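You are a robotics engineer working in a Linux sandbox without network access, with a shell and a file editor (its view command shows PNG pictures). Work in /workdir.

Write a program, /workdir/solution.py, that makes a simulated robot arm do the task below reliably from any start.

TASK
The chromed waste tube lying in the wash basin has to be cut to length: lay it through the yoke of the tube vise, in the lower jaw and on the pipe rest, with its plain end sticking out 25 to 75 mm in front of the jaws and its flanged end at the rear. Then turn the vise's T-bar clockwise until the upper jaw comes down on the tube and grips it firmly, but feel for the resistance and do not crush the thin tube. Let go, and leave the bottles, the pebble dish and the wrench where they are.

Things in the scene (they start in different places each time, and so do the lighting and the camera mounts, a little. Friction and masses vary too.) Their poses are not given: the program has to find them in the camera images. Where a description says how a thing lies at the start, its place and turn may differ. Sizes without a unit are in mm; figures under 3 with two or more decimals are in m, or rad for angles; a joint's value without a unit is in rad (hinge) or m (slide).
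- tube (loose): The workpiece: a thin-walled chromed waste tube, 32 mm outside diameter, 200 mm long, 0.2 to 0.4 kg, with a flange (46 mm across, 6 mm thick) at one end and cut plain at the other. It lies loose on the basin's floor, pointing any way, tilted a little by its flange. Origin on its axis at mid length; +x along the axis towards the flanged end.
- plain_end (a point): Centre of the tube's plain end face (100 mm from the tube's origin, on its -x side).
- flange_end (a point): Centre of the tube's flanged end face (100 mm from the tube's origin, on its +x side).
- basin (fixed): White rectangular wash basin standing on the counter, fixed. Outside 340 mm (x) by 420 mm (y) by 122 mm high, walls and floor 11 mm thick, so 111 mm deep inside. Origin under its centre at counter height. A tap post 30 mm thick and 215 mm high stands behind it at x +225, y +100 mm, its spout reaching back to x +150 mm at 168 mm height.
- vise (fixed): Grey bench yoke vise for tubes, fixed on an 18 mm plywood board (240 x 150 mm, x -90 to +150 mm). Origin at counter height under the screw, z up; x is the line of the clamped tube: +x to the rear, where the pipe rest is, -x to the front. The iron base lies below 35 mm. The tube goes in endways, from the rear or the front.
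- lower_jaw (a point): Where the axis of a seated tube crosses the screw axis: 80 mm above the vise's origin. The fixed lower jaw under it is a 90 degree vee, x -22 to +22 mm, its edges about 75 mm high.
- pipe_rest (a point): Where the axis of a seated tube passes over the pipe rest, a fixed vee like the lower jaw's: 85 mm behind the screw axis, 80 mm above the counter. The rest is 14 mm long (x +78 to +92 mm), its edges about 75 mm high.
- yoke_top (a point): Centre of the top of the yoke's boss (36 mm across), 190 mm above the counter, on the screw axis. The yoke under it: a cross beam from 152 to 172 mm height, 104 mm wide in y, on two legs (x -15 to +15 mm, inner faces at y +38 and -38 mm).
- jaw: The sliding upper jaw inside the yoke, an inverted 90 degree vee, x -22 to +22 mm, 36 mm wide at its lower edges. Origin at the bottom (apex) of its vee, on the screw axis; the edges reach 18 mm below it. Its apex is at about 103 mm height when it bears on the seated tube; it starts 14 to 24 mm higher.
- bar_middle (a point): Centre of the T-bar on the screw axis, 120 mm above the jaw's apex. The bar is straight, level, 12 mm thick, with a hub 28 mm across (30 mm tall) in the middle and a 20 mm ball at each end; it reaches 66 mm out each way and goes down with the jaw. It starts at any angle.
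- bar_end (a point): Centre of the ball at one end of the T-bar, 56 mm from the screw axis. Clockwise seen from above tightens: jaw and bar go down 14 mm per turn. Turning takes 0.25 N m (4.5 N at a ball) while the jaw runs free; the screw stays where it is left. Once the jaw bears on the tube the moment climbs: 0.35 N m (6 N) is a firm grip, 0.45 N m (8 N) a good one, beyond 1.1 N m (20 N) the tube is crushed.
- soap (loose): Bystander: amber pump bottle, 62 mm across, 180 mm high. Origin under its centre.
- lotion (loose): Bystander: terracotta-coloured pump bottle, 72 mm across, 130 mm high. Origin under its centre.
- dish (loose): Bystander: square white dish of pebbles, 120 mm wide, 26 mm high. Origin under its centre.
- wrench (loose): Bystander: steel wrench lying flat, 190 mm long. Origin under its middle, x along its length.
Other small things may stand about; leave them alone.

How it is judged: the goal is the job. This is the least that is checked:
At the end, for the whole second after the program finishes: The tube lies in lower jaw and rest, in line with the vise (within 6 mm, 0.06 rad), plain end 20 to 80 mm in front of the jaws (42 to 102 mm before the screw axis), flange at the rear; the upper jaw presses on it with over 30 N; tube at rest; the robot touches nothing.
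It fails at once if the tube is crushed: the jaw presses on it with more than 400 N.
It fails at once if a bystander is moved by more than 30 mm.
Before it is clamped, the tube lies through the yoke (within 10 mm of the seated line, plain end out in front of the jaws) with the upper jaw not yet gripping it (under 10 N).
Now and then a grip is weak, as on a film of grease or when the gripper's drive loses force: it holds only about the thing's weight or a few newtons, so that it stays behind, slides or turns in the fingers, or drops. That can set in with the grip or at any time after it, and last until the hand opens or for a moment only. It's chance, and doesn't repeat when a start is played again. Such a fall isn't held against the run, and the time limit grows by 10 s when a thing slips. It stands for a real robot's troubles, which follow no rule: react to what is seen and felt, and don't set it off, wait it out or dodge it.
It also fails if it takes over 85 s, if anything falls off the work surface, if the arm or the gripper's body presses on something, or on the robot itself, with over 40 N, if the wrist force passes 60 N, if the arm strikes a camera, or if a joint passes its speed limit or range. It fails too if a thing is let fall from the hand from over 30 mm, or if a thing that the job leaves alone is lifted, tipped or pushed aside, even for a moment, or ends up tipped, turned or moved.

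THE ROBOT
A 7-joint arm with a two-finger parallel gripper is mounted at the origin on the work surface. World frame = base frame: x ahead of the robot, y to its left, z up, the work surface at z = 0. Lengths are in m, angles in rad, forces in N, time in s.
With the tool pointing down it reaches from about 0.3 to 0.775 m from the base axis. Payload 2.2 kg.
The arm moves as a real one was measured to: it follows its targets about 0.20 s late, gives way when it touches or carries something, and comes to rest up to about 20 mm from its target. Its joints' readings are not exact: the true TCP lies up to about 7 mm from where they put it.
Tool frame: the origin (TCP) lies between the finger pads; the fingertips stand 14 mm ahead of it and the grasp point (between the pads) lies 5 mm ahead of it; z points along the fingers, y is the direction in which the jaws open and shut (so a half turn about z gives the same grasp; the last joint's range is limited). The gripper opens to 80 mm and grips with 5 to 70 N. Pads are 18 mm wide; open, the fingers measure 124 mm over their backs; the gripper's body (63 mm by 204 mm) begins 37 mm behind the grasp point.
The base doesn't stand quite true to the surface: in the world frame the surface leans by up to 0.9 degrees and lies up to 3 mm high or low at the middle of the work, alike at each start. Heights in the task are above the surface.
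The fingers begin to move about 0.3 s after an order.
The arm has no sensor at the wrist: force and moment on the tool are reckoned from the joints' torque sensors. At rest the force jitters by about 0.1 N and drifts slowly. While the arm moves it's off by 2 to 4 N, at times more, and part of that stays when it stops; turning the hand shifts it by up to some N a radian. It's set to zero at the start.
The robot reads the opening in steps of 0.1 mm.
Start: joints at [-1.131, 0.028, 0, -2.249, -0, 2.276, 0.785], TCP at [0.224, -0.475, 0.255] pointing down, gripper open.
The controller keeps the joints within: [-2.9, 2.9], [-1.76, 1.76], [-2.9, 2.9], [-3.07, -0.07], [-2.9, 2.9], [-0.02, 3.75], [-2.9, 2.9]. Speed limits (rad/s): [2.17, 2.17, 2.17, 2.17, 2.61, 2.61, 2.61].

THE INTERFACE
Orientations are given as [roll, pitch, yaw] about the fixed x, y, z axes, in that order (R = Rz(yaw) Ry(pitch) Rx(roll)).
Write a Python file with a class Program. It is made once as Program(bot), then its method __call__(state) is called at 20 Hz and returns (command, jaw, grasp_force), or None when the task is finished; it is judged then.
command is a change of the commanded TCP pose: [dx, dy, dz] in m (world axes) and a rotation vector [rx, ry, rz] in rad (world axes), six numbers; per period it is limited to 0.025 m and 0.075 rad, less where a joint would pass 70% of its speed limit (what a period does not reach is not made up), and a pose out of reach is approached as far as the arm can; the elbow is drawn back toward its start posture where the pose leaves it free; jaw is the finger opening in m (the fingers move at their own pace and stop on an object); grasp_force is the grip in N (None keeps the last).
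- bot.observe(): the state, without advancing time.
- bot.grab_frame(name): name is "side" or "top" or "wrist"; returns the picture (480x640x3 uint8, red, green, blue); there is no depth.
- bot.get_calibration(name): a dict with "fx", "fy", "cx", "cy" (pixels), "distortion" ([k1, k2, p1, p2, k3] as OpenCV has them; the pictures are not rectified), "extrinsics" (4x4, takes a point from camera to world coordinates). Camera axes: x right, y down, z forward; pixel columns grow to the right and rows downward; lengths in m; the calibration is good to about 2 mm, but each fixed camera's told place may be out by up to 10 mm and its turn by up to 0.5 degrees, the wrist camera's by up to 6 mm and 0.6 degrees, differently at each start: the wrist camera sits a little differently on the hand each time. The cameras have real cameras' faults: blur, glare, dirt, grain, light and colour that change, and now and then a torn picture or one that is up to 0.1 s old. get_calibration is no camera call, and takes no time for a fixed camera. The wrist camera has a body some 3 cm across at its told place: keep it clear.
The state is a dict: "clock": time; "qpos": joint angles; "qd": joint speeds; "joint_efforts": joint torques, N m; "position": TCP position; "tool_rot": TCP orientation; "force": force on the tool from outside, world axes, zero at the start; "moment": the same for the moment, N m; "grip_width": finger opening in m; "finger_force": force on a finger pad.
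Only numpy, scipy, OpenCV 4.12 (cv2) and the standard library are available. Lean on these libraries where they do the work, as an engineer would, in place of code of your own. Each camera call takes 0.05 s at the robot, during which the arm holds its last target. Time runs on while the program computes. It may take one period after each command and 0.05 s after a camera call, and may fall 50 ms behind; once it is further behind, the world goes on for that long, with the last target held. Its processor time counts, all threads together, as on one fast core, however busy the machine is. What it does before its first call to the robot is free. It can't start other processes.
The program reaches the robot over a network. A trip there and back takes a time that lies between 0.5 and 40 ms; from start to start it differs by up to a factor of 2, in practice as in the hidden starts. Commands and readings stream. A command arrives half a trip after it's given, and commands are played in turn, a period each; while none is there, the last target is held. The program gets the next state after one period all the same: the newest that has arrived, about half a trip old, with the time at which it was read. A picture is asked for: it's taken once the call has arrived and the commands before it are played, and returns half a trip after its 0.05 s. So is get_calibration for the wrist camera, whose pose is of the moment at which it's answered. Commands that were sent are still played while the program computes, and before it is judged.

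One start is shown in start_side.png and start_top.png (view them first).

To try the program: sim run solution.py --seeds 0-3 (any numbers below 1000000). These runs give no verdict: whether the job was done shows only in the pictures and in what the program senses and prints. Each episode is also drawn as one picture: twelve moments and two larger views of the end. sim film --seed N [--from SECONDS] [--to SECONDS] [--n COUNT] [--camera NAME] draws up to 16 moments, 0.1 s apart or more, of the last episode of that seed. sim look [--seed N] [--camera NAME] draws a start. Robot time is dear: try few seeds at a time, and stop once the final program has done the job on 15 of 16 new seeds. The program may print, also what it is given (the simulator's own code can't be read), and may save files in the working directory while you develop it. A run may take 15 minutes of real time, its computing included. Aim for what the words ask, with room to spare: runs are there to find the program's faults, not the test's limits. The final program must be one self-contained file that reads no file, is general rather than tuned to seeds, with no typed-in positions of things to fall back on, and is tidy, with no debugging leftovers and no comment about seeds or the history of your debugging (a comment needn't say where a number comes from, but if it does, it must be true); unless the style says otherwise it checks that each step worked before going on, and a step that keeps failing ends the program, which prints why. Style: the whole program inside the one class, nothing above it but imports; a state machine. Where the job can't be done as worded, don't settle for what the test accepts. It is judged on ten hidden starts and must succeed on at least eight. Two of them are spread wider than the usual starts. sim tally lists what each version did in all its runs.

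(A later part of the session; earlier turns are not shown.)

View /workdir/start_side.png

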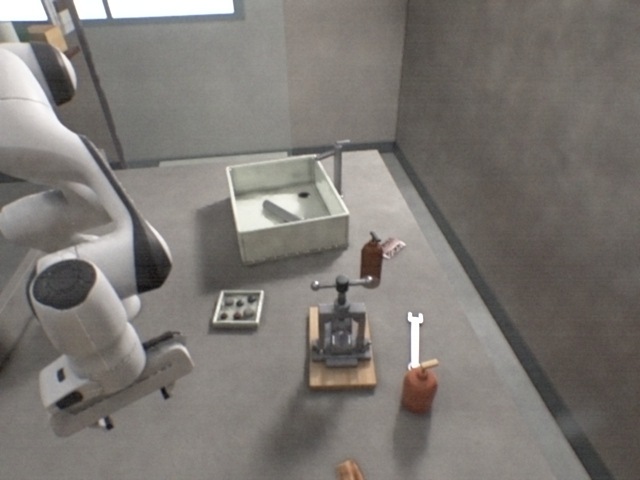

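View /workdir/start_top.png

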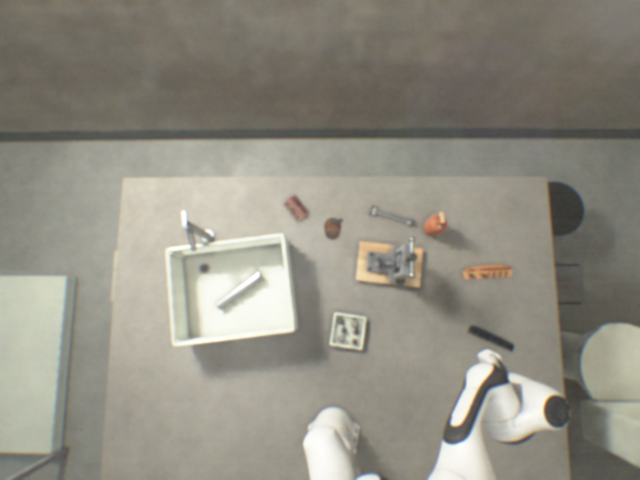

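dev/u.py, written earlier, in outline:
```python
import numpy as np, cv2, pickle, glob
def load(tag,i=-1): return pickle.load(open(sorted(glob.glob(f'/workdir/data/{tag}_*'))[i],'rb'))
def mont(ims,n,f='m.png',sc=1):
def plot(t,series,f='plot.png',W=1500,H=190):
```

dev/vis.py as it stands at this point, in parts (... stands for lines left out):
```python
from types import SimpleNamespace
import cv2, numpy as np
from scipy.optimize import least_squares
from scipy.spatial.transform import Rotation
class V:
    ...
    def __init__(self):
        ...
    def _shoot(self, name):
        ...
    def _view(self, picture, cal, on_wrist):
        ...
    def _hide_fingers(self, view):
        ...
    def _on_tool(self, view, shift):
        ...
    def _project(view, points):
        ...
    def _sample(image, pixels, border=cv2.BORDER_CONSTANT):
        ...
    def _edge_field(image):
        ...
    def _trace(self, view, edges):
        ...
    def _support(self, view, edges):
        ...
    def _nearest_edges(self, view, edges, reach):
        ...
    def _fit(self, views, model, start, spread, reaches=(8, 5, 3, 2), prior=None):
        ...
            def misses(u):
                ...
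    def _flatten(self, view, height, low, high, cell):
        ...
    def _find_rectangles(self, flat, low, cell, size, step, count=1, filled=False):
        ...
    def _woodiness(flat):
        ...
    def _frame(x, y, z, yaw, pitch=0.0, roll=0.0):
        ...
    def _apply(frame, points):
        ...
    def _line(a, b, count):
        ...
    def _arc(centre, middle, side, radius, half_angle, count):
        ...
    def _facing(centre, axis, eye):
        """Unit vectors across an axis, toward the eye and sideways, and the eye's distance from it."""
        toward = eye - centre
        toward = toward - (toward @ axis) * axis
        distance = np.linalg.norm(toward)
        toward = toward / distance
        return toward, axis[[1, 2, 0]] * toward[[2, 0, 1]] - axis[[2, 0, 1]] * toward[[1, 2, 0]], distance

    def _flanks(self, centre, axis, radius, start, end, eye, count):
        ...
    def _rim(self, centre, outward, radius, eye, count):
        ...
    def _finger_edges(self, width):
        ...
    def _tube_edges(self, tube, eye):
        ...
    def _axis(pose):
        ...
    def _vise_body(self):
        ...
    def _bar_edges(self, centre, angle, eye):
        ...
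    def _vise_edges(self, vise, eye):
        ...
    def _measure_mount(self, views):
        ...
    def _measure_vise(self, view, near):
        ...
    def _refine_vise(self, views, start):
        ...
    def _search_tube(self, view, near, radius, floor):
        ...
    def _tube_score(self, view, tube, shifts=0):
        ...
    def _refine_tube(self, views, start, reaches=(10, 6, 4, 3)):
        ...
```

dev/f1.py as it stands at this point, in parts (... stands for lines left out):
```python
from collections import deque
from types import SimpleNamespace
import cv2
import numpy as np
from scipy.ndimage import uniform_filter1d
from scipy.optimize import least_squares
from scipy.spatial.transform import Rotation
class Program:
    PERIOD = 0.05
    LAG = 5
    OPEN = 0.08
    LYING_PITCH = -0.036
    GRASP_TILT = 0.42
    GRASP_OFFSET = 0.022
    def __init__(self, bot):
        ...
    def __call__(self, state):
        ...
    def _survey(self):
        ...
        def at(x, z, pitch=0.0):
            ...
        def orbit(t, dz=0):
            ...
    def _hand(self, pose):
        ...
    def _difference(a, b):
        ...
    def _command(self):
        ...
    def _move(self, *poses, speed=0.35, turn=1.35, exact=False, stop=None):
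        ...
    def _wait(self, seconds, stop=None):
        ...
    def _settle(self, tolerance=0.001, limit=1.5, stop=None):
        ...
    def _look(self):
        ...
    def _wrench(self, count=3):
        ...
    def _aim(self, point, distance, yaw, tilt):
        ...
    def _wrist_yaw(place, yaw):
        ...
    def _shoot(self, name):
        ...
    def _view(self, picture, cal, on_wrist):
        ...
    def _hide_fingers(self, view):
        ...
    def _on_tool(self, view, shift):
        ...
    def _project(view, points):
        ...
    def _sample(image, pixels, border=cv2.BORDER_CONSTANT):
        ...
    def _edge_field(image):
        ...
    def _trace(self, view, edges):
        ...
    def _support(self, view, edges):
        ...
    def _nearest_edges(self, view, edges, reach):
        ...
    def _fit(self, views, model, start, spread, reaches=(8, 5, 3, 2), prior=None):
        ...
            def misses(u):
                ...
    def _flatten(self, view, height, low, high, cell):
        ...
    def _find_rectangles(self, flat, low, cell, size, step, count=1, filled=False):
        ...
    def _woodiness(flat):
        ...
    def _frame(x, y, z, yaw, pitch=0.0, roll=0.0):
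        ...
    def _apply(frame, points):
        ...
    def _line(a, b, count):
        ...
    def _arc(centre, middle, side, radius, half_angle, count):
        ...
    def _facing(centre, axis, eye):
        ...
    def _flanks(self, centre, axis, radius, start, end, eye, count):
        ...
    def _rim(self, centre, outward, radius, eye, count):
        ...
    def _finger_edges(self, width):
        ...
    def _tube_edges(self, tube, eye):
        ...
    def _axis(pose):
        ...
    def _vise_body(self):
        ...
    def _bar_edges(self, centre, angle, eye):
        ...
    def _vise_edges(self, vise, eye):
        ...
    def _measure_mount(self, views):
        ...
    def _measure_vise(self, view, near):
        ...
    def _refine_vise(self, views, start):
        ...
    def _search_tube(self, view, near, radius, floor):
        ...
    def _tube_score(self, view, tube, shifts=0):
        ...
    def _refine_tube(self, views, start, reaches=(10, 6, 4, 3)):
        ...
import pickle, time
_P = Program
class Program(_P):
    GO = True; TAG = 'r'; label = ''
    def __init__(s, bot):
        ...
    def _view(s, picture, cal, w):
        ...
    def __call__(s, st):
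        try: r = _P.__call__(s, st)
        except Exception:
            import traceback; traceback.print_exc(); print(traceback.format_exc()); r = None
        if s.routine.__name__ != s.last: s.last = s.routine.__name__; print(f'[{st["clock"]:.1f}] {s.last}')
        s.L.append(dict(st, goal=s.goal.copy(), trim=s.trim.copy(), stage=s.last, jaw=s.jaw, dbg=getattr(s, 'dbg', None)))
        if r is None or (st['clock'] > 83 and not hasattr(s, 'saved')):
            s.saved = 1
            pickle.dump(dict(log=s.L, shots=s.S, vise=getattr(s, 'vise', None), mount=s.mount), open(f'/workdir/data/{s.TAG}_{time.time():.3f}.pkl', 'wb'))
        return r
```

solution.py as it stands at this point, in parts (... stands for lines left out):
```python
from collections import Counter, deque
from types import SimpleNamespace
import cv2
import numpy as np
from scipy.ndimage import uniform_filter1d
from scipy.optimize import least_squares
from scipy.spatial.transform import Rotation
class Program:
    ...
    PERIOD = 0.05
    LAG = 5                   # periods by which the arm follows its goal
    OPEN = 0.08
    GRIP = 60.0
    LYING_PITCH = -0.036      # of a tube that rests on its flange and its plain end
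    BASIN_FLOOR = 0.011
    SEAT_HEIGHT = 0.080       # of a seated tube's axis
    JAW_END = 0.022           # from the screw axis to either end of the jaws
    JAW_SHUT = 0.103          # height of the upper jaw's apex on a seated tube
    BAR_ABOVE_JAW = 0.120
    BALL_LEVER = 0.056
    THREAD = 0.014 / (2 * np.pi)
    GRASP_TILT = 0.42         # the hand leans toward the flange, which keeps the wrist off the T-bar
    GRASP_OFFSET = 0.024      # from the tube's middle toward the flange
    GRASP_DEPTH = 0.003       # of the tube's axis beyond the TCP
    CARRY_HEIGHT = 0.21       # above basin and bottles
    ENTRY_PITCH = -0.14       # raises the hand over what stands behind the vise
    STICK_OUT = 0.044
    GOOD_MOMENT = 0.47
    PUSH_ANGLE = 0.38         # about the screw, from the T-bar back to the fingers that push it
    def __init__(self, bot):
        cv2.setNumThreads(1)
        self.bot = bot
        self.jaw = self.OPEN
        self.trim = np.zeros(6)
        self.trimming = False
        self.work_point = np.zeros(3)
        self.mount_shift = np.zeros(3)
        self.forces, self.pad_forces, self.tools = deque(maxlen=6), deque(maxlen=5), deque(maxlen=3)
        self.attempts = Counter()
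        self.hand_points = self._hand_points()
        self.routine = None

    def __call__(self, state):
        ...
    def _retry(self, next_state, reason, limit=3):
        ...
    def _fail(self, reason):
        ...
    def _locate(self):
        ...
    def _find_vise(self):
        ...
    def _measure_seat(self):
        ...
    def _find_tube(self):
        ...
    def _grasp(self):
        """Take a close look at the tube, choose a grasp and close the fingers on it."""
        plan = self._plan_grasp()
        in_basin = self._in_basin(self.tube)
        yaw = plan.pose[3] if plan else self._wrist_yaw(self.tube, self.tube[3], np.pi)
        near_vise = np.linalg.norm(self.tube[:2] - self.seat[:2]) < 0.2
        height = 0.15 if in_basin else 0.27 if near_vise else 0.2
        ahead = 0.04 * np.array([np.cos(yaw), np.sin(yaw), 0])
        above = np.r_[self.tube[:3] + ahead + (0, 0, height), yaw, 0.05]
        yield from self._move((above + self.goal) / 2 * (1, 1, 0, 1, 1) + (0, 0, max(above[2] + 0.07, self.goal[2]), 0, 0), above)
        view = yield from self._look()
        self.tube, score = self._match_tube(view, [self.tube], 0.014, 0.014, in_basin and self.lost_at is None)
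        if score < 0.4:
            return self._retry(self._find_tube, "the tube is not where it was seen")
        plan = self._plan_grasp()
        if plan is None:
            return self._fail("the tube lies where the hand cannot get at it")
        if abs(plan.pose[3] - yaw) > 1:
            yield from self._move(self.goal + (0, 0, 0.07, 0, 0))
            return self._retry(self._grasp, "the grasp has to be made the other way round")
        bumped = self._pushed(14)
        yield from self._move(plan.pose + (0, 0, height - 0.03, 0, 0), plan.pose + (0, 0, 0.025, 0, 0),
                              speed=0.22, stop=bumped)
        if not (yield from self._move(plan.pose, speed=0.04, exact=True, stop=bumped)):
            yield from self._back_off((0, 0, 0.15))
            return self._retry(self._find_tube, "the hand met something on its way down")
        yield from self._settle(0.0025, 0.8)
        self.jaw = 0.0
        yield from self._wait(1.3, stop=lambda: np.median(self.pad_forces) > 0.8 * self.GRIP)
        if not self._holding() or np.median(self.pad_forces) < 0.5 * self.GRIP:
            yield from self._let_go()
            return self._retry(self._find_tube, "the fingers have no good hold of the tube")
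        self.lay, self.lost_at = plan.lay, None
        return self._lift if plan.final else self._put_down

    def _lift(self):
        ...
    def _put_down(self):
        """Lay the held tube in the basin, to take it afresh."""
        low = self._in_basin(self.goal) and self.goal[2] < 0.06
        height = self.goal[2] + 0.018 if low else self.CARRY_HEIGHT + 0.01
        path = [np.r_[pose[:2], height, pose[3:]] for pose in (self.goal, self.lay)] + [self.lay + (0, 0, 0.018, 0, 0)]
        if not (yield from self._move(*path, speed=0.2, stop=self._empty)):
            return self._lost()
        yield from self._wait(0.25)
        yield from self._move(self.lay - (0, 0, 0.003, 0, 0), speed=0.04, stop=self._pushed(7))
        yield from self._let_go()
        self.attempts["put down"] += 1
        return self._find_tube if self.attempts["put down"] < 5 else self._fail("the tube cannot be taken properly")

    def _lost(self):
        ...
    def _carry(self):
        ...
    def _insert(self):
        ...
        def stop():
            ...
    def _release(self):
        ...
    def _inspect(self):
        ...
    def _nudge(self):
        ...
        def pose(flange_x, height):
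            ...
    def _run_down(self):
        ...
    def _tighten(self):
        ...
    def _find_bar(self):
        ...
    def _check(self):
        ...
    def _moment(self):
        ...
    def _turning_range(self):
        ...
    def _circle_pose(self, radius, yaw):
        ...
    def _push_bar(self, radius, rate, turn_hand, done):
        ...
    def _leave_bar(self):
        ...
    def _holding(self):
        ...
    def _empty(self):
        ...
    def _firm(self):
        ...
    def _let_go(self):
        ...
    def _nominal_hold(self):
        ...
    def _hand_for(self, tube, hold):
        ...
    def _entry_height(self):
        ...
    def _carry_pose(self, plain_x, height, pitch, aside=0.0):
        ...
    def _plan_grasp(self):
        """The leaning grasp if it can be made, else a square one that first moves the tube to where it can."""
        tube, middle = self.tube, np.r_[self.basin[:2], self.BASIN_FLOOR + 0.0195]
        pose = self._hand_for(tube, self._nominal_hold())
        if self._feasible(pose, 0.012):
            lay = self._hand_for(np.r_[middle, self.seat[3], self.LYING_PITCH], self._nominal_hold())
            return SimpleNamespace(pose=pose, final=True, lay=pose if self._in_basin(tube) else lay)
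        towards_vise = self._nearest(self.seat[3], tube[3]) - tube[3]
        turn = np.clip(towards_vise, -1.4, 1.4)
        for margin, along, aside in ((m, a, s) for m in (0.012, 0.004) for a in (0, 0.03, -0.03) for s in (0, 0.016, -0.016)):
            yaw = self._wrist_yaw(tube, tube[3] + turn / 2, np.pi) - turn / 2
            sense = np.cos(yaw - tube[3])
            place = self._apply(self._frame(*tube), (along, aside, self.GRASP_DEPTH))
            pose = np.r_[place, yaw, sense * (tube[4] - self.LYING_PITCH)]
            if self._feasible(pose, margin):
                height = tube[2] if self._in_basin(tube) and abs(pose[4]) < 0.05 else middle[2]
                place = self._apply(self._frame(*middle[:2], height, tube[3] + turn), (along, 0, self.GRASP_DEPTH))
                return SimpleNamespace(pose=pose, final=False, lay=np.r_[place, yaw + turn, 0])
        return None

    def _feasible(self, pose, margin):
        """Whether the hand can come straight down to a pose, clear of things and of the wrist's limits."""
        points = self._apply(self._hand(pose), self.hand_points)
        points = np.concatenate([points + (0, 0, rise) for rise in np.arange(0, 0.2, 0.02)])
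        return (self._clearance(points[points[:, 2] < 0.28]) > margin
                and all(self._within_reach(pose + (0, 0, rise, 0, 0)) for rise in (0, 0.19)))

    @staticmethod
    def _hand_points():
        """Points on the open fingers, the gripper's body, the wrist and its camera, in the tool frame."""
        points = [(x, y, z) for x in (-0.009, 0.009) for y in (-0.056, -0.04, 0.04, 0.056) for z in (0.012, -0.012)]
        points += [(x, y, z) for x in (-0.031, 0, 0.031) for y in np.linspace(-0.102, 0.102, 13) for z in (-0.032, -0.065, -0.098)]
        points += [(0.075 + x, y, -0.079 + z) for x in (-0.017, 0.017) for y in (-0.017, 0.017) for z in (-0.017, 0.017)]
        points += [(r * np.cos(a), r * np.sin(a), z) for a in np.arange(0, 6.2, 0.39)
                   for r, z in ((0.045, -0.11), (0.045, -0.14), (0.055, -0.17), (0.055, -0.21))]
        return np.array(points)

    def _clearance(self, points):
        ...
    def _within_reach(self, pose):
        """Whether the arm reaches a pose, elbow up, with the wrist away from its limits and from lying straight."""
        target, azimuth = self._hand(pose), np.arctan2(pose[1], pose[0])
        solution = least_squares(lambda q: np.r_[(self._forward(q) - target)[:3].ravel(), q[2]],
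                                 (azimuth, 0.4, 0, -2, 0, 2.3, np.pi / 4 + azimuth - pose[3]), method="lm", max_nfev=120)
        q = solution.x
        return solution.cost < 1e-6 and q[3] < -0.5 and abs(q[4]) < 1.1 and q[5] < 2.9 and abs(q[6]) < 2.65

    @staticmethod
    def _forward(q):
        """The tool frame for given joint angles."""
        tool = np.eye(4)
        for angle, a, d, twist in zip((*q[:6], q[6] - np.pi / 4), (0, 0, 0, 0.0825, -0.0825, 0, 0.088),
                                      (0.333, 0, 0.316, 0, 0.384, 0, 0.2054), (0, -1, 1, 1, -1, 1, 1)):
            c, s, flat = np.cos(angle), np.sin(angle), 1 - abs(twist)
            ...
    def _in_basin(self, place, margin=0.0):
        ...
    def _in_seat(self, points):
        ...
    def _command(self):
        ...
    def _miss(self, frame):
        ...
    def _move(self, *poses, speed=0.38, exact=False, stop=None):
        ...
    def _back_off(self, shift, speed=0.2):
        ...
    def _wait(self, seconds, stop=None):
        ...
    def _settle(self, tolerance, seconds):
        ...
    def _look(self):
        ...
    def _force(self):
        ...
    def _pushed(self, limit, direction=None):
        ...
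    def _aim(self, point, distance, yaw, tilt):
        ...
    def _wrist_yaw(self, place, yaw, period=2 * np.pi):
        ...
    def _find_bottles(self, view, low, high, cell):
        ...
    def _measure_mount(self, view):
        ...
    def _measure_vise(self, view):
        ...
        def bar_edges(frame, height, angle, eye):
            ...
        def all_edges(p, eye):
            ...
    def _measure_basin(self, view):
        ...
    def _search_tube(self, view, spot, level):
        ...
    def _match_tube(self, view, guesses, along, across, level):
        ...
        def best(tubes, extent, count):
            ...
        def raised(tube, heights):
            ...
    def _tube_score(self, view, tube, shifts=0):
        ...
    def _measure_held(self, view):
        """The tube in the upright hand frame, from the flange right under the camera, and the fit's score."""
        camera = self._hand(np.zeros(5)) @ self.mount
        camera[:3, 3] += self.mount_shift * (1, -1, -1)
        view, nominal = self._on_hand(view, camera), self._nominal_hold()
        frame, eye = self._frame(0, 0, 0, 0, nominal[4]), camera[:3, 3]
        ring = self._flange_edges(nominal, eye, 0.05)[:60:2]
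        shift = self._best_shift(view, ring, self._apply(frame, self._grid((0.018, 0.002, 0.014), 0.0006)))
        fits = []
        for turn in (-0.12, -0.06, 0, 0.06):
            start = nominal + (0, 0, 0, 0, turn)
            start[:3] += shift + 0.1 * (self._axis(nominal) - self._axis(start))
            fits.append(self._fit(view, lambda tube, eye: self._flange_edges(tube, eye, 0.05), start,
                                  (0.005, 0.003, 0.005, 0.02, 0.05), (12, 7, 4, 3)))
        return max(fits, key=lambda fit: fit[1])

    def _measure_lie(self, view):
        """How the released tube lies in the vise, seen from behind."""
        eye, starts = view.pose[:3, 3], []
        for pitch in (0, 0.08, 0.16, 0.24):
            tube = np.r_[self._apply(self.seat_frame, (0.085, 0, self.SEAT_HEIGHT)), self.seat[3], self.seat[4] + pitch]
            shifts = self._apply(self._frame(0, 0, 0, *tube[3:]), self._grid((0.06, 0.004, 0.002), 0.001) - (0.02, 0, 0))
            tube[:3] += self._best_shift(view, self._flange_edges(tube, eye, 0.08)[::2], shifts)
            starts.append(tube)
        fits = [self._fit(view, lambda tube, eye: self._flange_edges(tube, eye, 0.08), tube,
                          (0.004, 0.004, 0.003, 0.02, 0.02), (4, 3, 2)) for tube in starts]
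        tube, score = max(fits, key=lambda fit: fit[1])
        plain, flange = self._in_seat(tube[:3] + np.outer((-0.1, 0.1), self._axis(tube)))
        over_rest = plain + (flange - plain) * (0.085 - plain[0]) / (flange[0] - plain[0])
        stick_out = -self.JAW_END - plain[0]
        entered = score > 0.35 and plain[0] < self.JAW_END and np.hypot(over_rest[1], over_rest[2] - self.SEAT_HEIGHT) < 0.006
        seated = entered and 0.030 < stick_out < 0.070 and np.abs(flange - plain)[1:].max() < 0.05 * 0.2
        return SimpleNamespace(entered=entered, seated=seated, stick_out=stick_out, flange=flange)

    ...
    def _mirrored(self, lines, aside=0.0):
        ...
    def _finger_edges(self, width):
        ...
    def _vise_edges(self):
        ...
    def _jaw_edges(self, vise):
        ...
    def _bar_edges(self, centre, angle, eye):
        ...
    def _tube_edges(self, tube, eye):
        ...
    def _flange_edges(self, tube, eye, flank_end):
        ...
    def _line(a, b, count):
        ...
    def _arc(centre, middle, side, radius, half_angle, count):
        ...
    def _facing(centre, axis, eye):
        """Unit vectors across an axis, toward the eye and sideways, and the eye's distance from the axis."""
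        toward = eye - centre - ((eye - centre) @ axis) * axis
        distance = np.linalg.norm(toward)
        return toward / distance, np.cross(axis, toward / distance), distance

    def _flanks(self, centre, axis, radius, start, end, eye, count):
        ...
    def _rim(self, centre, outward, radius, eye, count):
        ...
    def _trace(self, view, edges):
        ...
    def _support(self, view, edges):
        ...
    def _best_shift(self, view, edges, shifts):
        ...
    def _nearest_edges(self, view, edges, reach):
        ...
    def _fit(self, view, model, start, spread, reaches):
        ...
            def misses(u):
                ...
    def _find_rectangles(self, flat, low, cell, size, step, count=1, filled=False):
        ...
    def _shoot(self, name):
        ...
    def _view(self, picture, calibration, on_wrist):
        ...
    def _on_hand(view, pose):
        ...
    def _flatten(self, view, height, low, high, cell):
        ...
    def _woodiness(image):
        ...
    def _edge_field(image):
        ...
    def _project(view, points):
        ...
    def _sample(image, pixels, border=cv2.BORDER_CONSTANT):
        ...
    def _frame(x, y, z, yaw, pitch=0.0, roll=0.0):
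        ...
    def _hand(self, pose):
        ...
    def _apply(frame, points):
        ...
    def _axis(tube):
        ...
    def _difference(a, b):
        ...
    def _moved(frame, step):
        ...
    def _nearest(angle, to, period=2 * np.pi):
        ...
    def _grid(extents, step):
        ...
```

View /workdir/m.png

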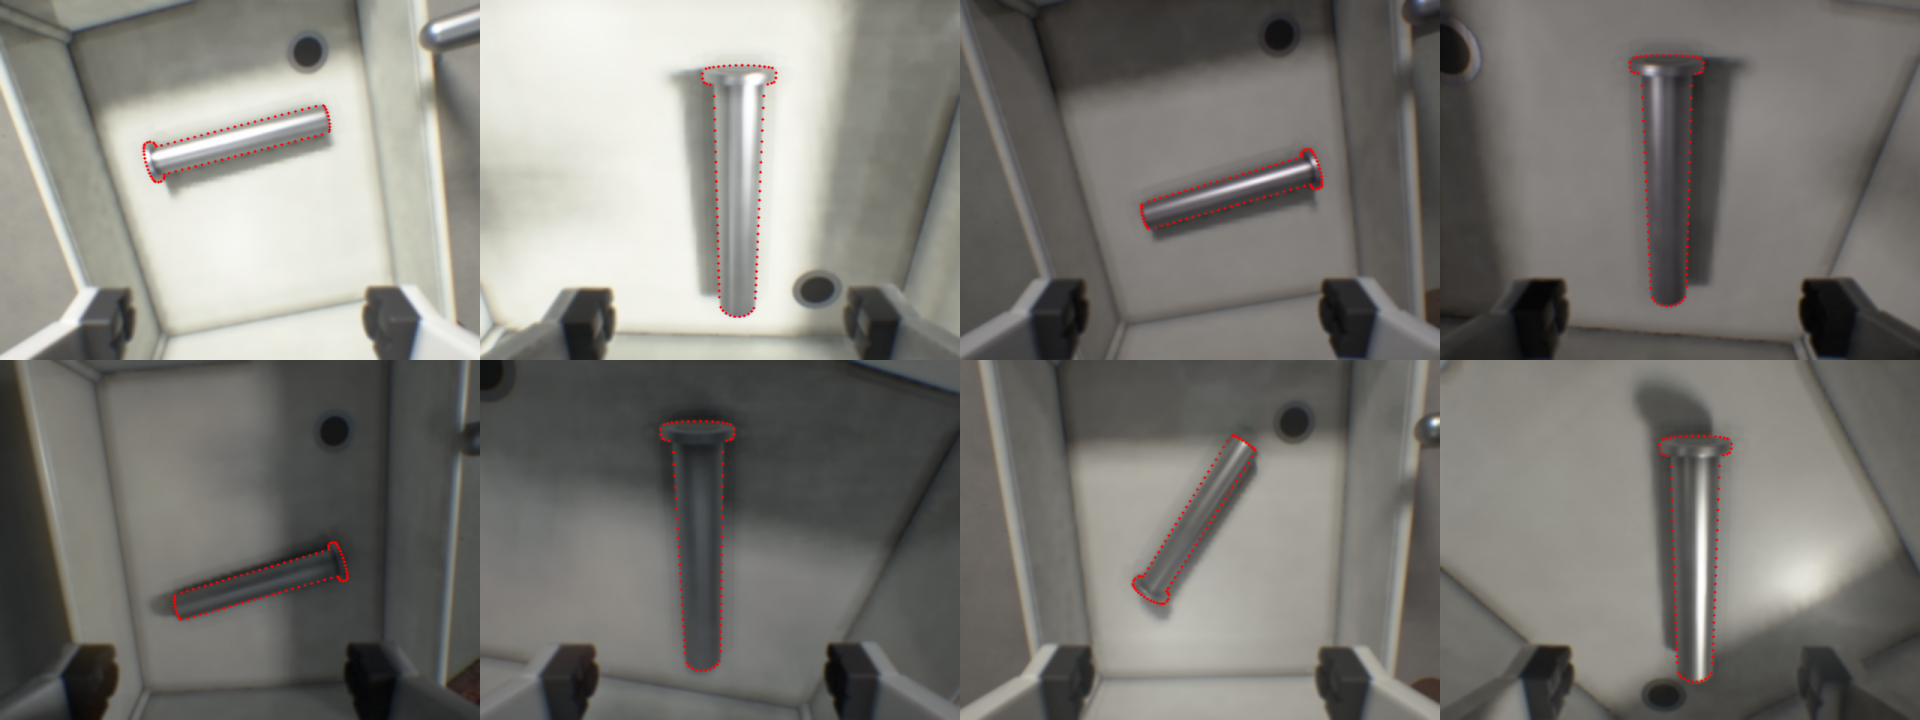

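```bash
cd /workdir/dev; cat >> t8.py <<'E'
E
cat > t9.py <<'E'
import sys; sys.path.insert(0,'..')
from u import *; from solution import *; import time
for i,(b,t) in enumerate([([.5531,.31,0,-.026],[0.5511,  0.3611,  0.0371, -3.1354, -0.0291]),([.5377,.2895,0,-.08],[ 0.5448,  0.2576,  0.0323,  0.0343, -0.042 ]),(None,None),([.5473,.2961,0,-.236],[ 0.5295,  0.3234,  0.0354, -2.4152, -0.0334])]):
    if b is None: continue
    P=Program(None); d=load('r',i); S={s['name']:s for s in d['shots']}; P.basin=np.array(b); P.seat=d['vise'][:6]; P.bottles=lambda p:np.ones(1)
    pose=P._hand_for(np.array(t),P._nominal_hold()); pts=P._apply(P._hand(pose),P.hand_points)
    for r in (0,.04,.08,.12):
        c=[P._clearance(p[None]+(0,0,r)) for p in pts]; print(r,min(c),P.hand_points[np.argmin(c)])
    print(P._within_reach(pose),P._within_reach(pose+(0,0,.19,0,0)),S['held0']['st']['qpos'],S['held1']['st']['qpos'])
E
python3 t9.py
```

```text
0 0.008430087115830792 [ 0.092  0.017 -0.096]
0.04 0.014892227113288132 [ 0.092  0.017 -0.096]
0.08 0.02985596703862416 [ 0.092  0.017 -0.062]
0.12 0.06448780168125867 [ 0.092  0.017 -0.062]
True True [ 0.9007  0.7165 -0.3125 -2.023  -0.3406  3.0123 -1.3397] [ 0.9022  0.2946 -0.2923 -2.0849 -0.3268  2.6684 -1.4594]
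0 0.0023661282256464966 [ 0.092  0.017 -0.096]
0.04 0.009659304607951953 [ 0.092  0.017 -0.096]
0.08 0.023143116072944295 [ 0.092  0.017 -0.062]
0.12 0.05963912199291769 [ 0.092  0.017 -0.062]
True True [ 0.3448  0.8453  0.0586 -1.5476  0.1011  2.0329  1.0799] [ 0.3388  0.535   0.061  -1.5464  0.1011  1.7419  1.0974]
0 0.0 [ 0.031  0.102 -0.098]
0.04 0.008772392176833276 [ 0.031  0.102 -0.065]
0.08 0.02043305556902579 [ 0.031  0.102 -0.032]
0.12 0.056673738375909444 [ 0.031  0.102 -0.032]
False False [ 0.343   0.642   0.1639 -2.2087 -0.0367  3.2259 -2.5892] [ 0.2812  0.1753  0.2457 -2.2708  0.0755  2.8222 -2.6335]
```

```bash
cd /workdir; python3 - <<'E'
s=open('solution.py').read()
def rep(a,b):
    global s
    assert s.count(a)==1,(s.count(a),a); s=s.replace(a,b)
rep("""        points += [(0.075 + x, y, -0.079 + z) for x in (-0.017, 0.017) for y in (-0.017, 0.017) for z in (-0.017, 0.017)]
""","")
rep('''    @staticmethod
    def _hand_points():''','''    def _hand_points(self):''')
rep("""        return np.array(points)
""","""        camera = self._grid((1, 1, 1), 1)
        camera = 0.018 * camera / np.maximum(np.linalg.norm(camera, axis=1, keepdims=True), 1)
        return np.concatenate([points, camera + self.mount[:3, 3] + self.mount_shift])
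""")
rep("        self.hand_points = self._hand_points()\n","")
rep("self.hand_points)","self._hand_points())")
rep("if self._feasible(pose, 0.012):","if self._feasible(pose, 0.010):")
rep("""        towards_vise = self._nearest(self.seat[3], tube[3]) - tube[3]
        turn = np.clip(towards_vise, -1.4, 1.4)
""","""        turn = np.clip(self._wrist_yaw(middle, self.seat[3]) - pose[3], -1.7, 1.7)
        laid = np.r_[middle, tube[3] + turn, self.LYING_PITCH]
        laid[:2] -= 0.02 * self._axis(laid)[:2]
""")
rep("""                height = tube[2] if self._in_basin(tube) and abs(pose[4]) < 0.05 else middle[2]
                place = self._apply(self._frame(*middle[:2], height, tube[3] + turn), (along, 0, self.GRASP_DEPTH))
                return SimpleNamespace(pose=pose, final=False, lay=np.r_[place, yaw + turn, 0])
""","""                if self._in_basin(tube) and abs(pose[4]) < 0.05:
                    laid[2] = tube[2]
                place = self._apply(self._frame(*laid), (along, 0, self.GRASP_DEPTH))
                return SimpleNamespace(pose=pose, final=False, lay=np.r_[place, yaw + turn, 0], laid=laid)
""")
rep("""            lay = self._hand_for(np.r_[middle, self.seat[3], self.LYING_PITCH], self._nominal_hold())
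            return SimpleNamespace(pose=pose, final=True, lay=pose if self._in_basin(tube) else lay)
""","""            laid = tube if self._in_basin(tube) else np.r_[middle, self.seat[3], self.LYING_PITCH]
            return SimpleNamespace(pose=pose, final=True, lay=self._hand_for(laid, self._nominal_hold()), laid=laid)
""")
rep("self.lay, self.lost_at = plan.lay, None","self.lay, self.tube, self.lost_at = plan.lay, plan.laid, None")
rep("""        self.attempts["put down"] += 1
        return self._find_tube if self.attempts["put down"] < 5 else self._fail("the tube cannot be taken properly")""",
"""        yield from self._move(self.goal + (0, 0, 0.13, 0, 0), speed=0.3)
        return self._retry(self._grasp, "the tube has been laid down to be taken afresh", 4)""")
rep("q[5] < 2.9","q[5] < 3.0")
rep("        return toward / distance, np.cross(axis, toward / distance), distance","""        toward = toward / distance
        return toward, axis[[1, 2, 0]] * toward[[2, 0, 1]] - axis[[2, 0, 1]] * toward[[1, 2, 0]], distance""")
rep("        for turn in (-0.12, -0.06, 0, 0.06):","        for turn in (-0.1, 0):")
rep("self._grid((0.018, 0.002, 0.014), 0.0006)","self._grid((0.018, 0.0015, 0.014), 0.0007)")
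rep("""        eye, starts = view.pose[:3, 3], []
        for pitch in (0, 0.08, 0.16, 0.24):
            tube = np.r_[self._apply(self.seat_frame, (0.085, 0, self.SEAT_HEIGHT)), self.seat[3], self.seat[4] + pitch]
            shifts = self._apply(self._frame(0, 0, 0, *tube[3:]), self._grid((0.06, 0.004, 0.002), 0.001) - (0.02, 0, 0))
            tube[:3] += self._best_shift(view, self._flange_edges(tube, eye, 0.08)[::2], shifts)
            starts.append(tube)
        fits = [self._fit(view, lambda tube, eye: self._flange_edges(tube, eye, 0.08), tube,
                          (0.004, 0.004, 0.003, 0.02, 0.02), (4, 3, 2)) for tube in starts]
        tube, score = max(fits, key=lambda fit: fit[1])
""","""        def model(tube, eye):
            return self._flange_edges(tube, eye, 0.08)

        # A tube whose middle is behind the pipe rest tips over it until its plain end meets the upper jaw.
        eye = view.pose[:3, 3]
        tubes = [np.r_[self._apply(self.seat_frame, (x, 0, self.SEAT_HEIGHT - (x - 0.09) * pitch)),
                       self.seat[3], self.seat[4] + pitch]
                 for pitch in np.arange(0, 0.33, 0.04) for x in np.arange(0.085 if pitch else 0, 0.125, 0.0015)]
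        shifts = self._grid((0, 0.003, 0.0015), 0.0015) @ self.seat_frame[:3, :3].T
        scores = self._support(view, np.array([model(tube, eye)[::2] for tube in tubes])[:, None] + shifts[:, None, None])
        which, shift = np.unravel_index(scores.argmax(), scores.shape)
        tube, score = self._fit(view, model, tubes[which] + np.r_[shifts[shift], 0, 0],
                                (0.004, 0.003, 0.002, 0.02, 0.02), (4, 3, 2))
""")
open('solution.py','w').write(s)
E
cd dev; python3 t8.py | grep -E "plan|held|lie"
cat > hook.txt <<'E'


import pickle, time
_P = Program
class Program(_P):
    TAG = 's'
    def __init__(s, bot):
        _P.__init__(s, bot); s.L = []; s.S = []; np.set_printoptions(precision=4, suppress=True, linewidth=170); s.last = None; s.line = []
    def _view(s, picture, cal, w):
        s.S.append(dict(name=s.routine.__name__, im=picture, c=cal, st=s.state, shift=s.mount_shift.copy(), **{k: np.array(getattr(s, k)) for k in ('held', 'seat', 'basin', 'tube', 'board') if hasattr(s, k)}))
        return _P._view(s, picture, cal, w)
    def _measure_held(s, v):
        r = _P._measure_held(s, v); print('  held', np.round((r[0] - s._nominal_hold()) * 1e3, 1), round(r[1], 2)); return r
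    def _measure_lie(s, v):
        r = _P._measure_lie(s, v); print('  lie', bool(r.entered), bool(r.seated), round(r.stick_out * 1e3, 1), r.flange * 1e3); return r
    def _match_tube(s, *a):
        r = _P._match_tube(s, *a); print('  tube', r[0], round(float(r[1]), 2)); return r
    def _measure_vise(s, v):
        r = _P._measure_vise(s, v); print('  vise', r[0][:4], r[1], round(r[2], 2)); return r
    def _leave_bar(s):
        print('  bar: gap %.1f past meeting %.2f moment %.2f' % (s.jaw_gap * 1e3, s.meeting - s.angle + s.PUSH_ANGLE, s._moment())); return _P._leave_bar(s)
    def fault(s, st, r): return r
    def __call__(s, st):
        try: r = _P.__call__(s, st)
        except Exception:
            import traceback; print(traceback.format_exc()); r = None
        if s.routine.__name__ != s.last: s.last = s.routine.__name__; s.t0 = st['clock']; s.line.append(f'{s.last[1:]}@{st["clock"]:.1f}')
        if r is not None: r = s.fault(st, r)
        s.L.append(dict(st, goal=s.goal.copy(), trim=s.trim.copy(), stage=s.last, jaw=s.jaw, angle=getattr(s, 'angle', 0), lead=getattr(s, 'lead', 0), wp=s.work_point.copy()))
        if r is None or (st['clock'] > 84 and not hasattr(s, 'saved')):
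            s.saved = 1; print(' '.join(s.line)); name = f'/workdir/data/{s.TAG}_{time.time():.3f}.pkl'; print(name)
            pickle.dump(dict(log=s.L, shots=s.S, vise=getattr(s, 'seat', None), bar=getattr(s, 'bar', None), mount=s.mount, gap=getattr(s, 'jaw_gap', None)), open(name, 'wb'))
        return r
E
cat ../solution.py hook.txt > run.py; cd ..; sim run dev/run.py --seeds 3-6
```

```text
0 plan namespace(pose=array([0.526 , 0.361 , 0.0406, 3.1478, 0.3909]), final=True, lay=array([0.526 , 0.361 , 0.0406, 3.1478, 0.3909]), laid=array([ 0.5511,  0.3611,  0.0371, -3.1354, -0.0291])) 0.01s
0 held1 (array([-0.0123, -0.0001, -0.0071,  0.0085, -0.4243]), 0.7979050452493798) 0.25s
0 held2 (array([-0.0121,  0.0001, -0.0072,  0.0092, -0.4266]), 0.8671203333707712) 0.32s
0 lie namespace(entered=np.True_, seated=np.True_, stick_out=np.float64(0.04024613915333524), flange=array([0.1377, 0.0008, 0.0824])) 0.27s
1 plan namespace(pose=array([0.5699, 0.2585, 0.0361, 0.0343, 0.378 ]), final=True, lay=array([0.5699, 0.2585, 0.0361, 0.0343, 0.378 ]), laid=array([ 0.5448,  0.2576,  0.0323,  0.0343, -0.042 ])) 0.01s
1 held1 (array([-0.0219, -0.0002, -0.0115,  0.0038, -0.4487]), 0.7950139289773146) 0.25s
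1 held2 (array([-0.0218,  0.    , -0.0116,  0.0033, -0.4533]), 0.8138060438831693) 0.33s
2 plan namespace(pose=array([0.5653, 0.3305, 0.0373, 0.1692, 0.3785]), final=True, lay=array([0.5653, 0.3305, 0.0373, 0.1692, 0.3785]), laid=array([ 0.5406,  0.3263,  0.0335,  0.1692, -0.0415])) 0.01s
2 held1 (array([-0.0221,  0.0001, -0.0105,  0.002 , -0.454 ]), 0.825758888418367) 0.27s
2 held2 (array([-0.0221,  0.0002, -0.0103,  0.0022, -0.4537]), 0.7699740145375836) 0.30s
2 lie namespace(entered=np.True_, seated=np.True_, stick_out=np.float64(0.052844510910756336), flange=array([0.1251, 0.0005, 0.0825])) 0.28s
3 plan namespace(pose=array([ 0.5296,  0.3234,  0.0384,  0.7264, -0.0026]), final=False, lay=array([ 0.5586,  0.2795,  0.0384, -0.9736,  0.    ]), laid=array([ 0.5585,  0.2796,  0.0354, -4.1152, -0.036 ])) 0.01s
3 held1 (array([-0.0129, -0.0003, -0.0091,  0.0251, -0.419 ]), 0.77768559511647) 0.26s
3 held2 (array([-0.0126, -0.    , -0.0099,  0.0234, -0.4271]), 0.7136261663515088) 0.33s
3 lie namespace(entered=np.True_, seated=np.True_, stick_out=np.float64(0.04119177070081872), flange=array([0.1368, 0.0012, 0.0829])) 0.29s
seed 3: ran (54.11 s, 1.93 s of it while the program computed)
  peaks (forces smoothed over 0.04 s; joint_speed as a share of its limit): {'wrist_N': 21.02, 'joint_speed': 0.52}
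  printed:
      vise [ 0.5256 -0.3228 -0.0063  1.5961] [ 0.5262 -0.321   0.2359  2.7977] 0.74
      tube [ 0.5444  0.2552  0.0348  0.0278 -0.0361] 0.71
      tube [ 0.5449  0.258   0.0324  0.0352 -0.0418] 0.81
    19.6 s: the tube has been laid down to be taken afresh; trying again
      tube [ 0.5434  0.263   0.0342  1.5876 -0.0349] 0.77
      held [  3.8   0.1   1.9  -5.5 -34.7] 0.84
      held [  3.6   0.2   2.3  -6.3 -29.6] 0.76
      lie True True 45.3 [132.6904   1.2262  83.3304]
      bar: gap 19.8 past meeting -2.74 moment 0.48
    52.8 s: giving up: the screw went stiff with the jaw still above the tube
    locate@0.0 find_vise@1.4 measure_seat@4.2 find_tube@7.0 grasp@9.8 put_down@15.6 grasp@19.6 lift@24.5 carry@26.0 insert@28.3 release@34.2 inspect@36.3 run_down@37.2 tighten@44.4
    /workdir/data/s_1799215167.648.pkl
seed 4: ran (52.41 s, 2.04 s of it while the program computed)
  peaks (forces smoothed over 0.04 s; joint_speed as a share of its limit): {'wrist_N': 20.04, 'joint_speed': 0.53}
  printed:
      vise [ 0.552  -0.308  -0.0072  1.3112] [ 0.5514 -0.3073  0.2342  2.5142] 0.72
      tube [ 0.5584  0.2868  0.035  -0.2211 -0.0365] 0.74
      tube [ 0.5575  0.2887  0.0322 -0.2158 -0.0429] 0.79
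    19.3 s: the tube has been laid down to be taken afresh; trying again
      tube [ 0.5419  0.2549  0.0332  1.316  -0.0365] 0.71
      held [  2.2   0.3   1.7  -6.7 -31.7] 0.83
      held [  2.4   0.4   1.7  -6.9 -32.6] 0.78
      lie True True 47.7 [130.276    0.5708  82.4655]
      bar: gap 18.9 past meeting -2.58 moment 0.47
    51.1 s: giving up: the screw went stiff with the jaw still above the tube
    locate@0.0 find_vise@1.4 measure_seat@4.0 find_tube@6.8 grasp@9.6 put_down@15.4 grasp@19.3 lift@24.4 carry@25.8 insert@28.2 release@33.6 inspect@35.5 run_down@36.1 tighten@42.7
    /workdir/data/s_1799215168.009.pkl
seed 5: ran (62.68 s, 2.26 s of it while the program computed)
  peaks (forces smoothed over 0.04 s; joint_speed as a share of its limit): {'wrist_N': 18.5, 'joint_speed': 0.49}
  printed:
      vise [ 0.5366 -0.2898 -0.0039  1.4194] [ 0.5369 -0.2877  0.2406  2.601 ] 0.68
      tube [ 0.4567  0.347   0.0345 -1.7064 -0.0361] 0.51
      tube [ 0.4535  0.3486  0.0336 -1.7015 -0.0334] 0.62
    19.0 s: the tube has been laid down to be taken afresh; trying again
      tube [ 0.5012  0.2884  0.0361 -3.3872 -0.0338] 0.63
    29.3 s: the tube has been laid down to be taken afresh; trying again
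      tube [ 0.482   0.2757  0.0339 -4.8379 -0.0385] 0.74
      held [  1.8   0.    0.7   0.7 -36.7] 0.69
      held [  1.8   0.1   0.6  -0.1 -37. ] 0.7
      lie True True 48.0 [129.9632   0.9932  82.2815]
      bar: gap 19.8 past meeting -1.39 moment 0.48
      lie True True 48.3 [129.6514   0.7536  82.3788]
    61.0 s: done: clamped with 0.48 N m, the plain end 48 mm in front of the jaws
    locate@0.0 find_vise@1.4 measure_seat@4.1 find_tube@6.9 grasp@9.6 put_down@15.0 grasp@19.0 put_down@25.5 grasp@29.3 lift@34.1 carry@35.5 insert@37.9 release@44.1 inspect@46.0 run_down@46.7 tighten@57.1 check@58.3
    /workdir/data/s_1799215180.417.pkl
seed 6: ran (52.05 s, 2.06 s of it while the program computed)
  peaks (forces smoothed over 0.04 s; joint_speed as a share of its limit): {'wrist_N': 18.89, 'joint_speed': 0.48}
  printed:
      vise [ 0.5836 -0.2977 -0.0063  1.4755] [ 0.5831 -0.2969  0.2375  1.5004] 0.63
      tube [ 0.5762  0.3482  0.0347  2.0934 -0.0366] 0.45
      tube [ 0.5751  0.3509  0.0405  2.1288 -0.0367] 0.49
      held [  8.6  -0.2  -0.9  20.3 -32.5] 0.79
      held [  8.3  -0.3  -0.3  21.9 -25.8] 0.62
      lie True True 43.9 [134.1253   0.747   83.2478]
      bar: gap 24.3 past meeting -2.45 moment 0.47
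      lie True True 43.8 [134.1667   0.549   83.4088]
    50.4 s: done: clamped with 0.47 N m, the plain end 44 mm in front of the jaws
    locate@0.0 find_vise@1.4 measure_seat@4.4 find_tube@7.2 grasp@10.5 lift@16.4 carry@17.9 insert@20.6 release@26.2 inspect@28.1 run_down@28.7 tighten@38.6 check@46.1
    /workdir/data/s_1799215168.307.pkl
seed 3 drawn, picture: /workdir/pics/film_11_3.png
seed 4 drawn, picture: /workdir/pics/film_11_4.png
seed 5 drawn, picture: /workdir/pics/film_11_5.png
seed 6 drawn, picture: /workdir/pics/film_11_6.png
4 run
```

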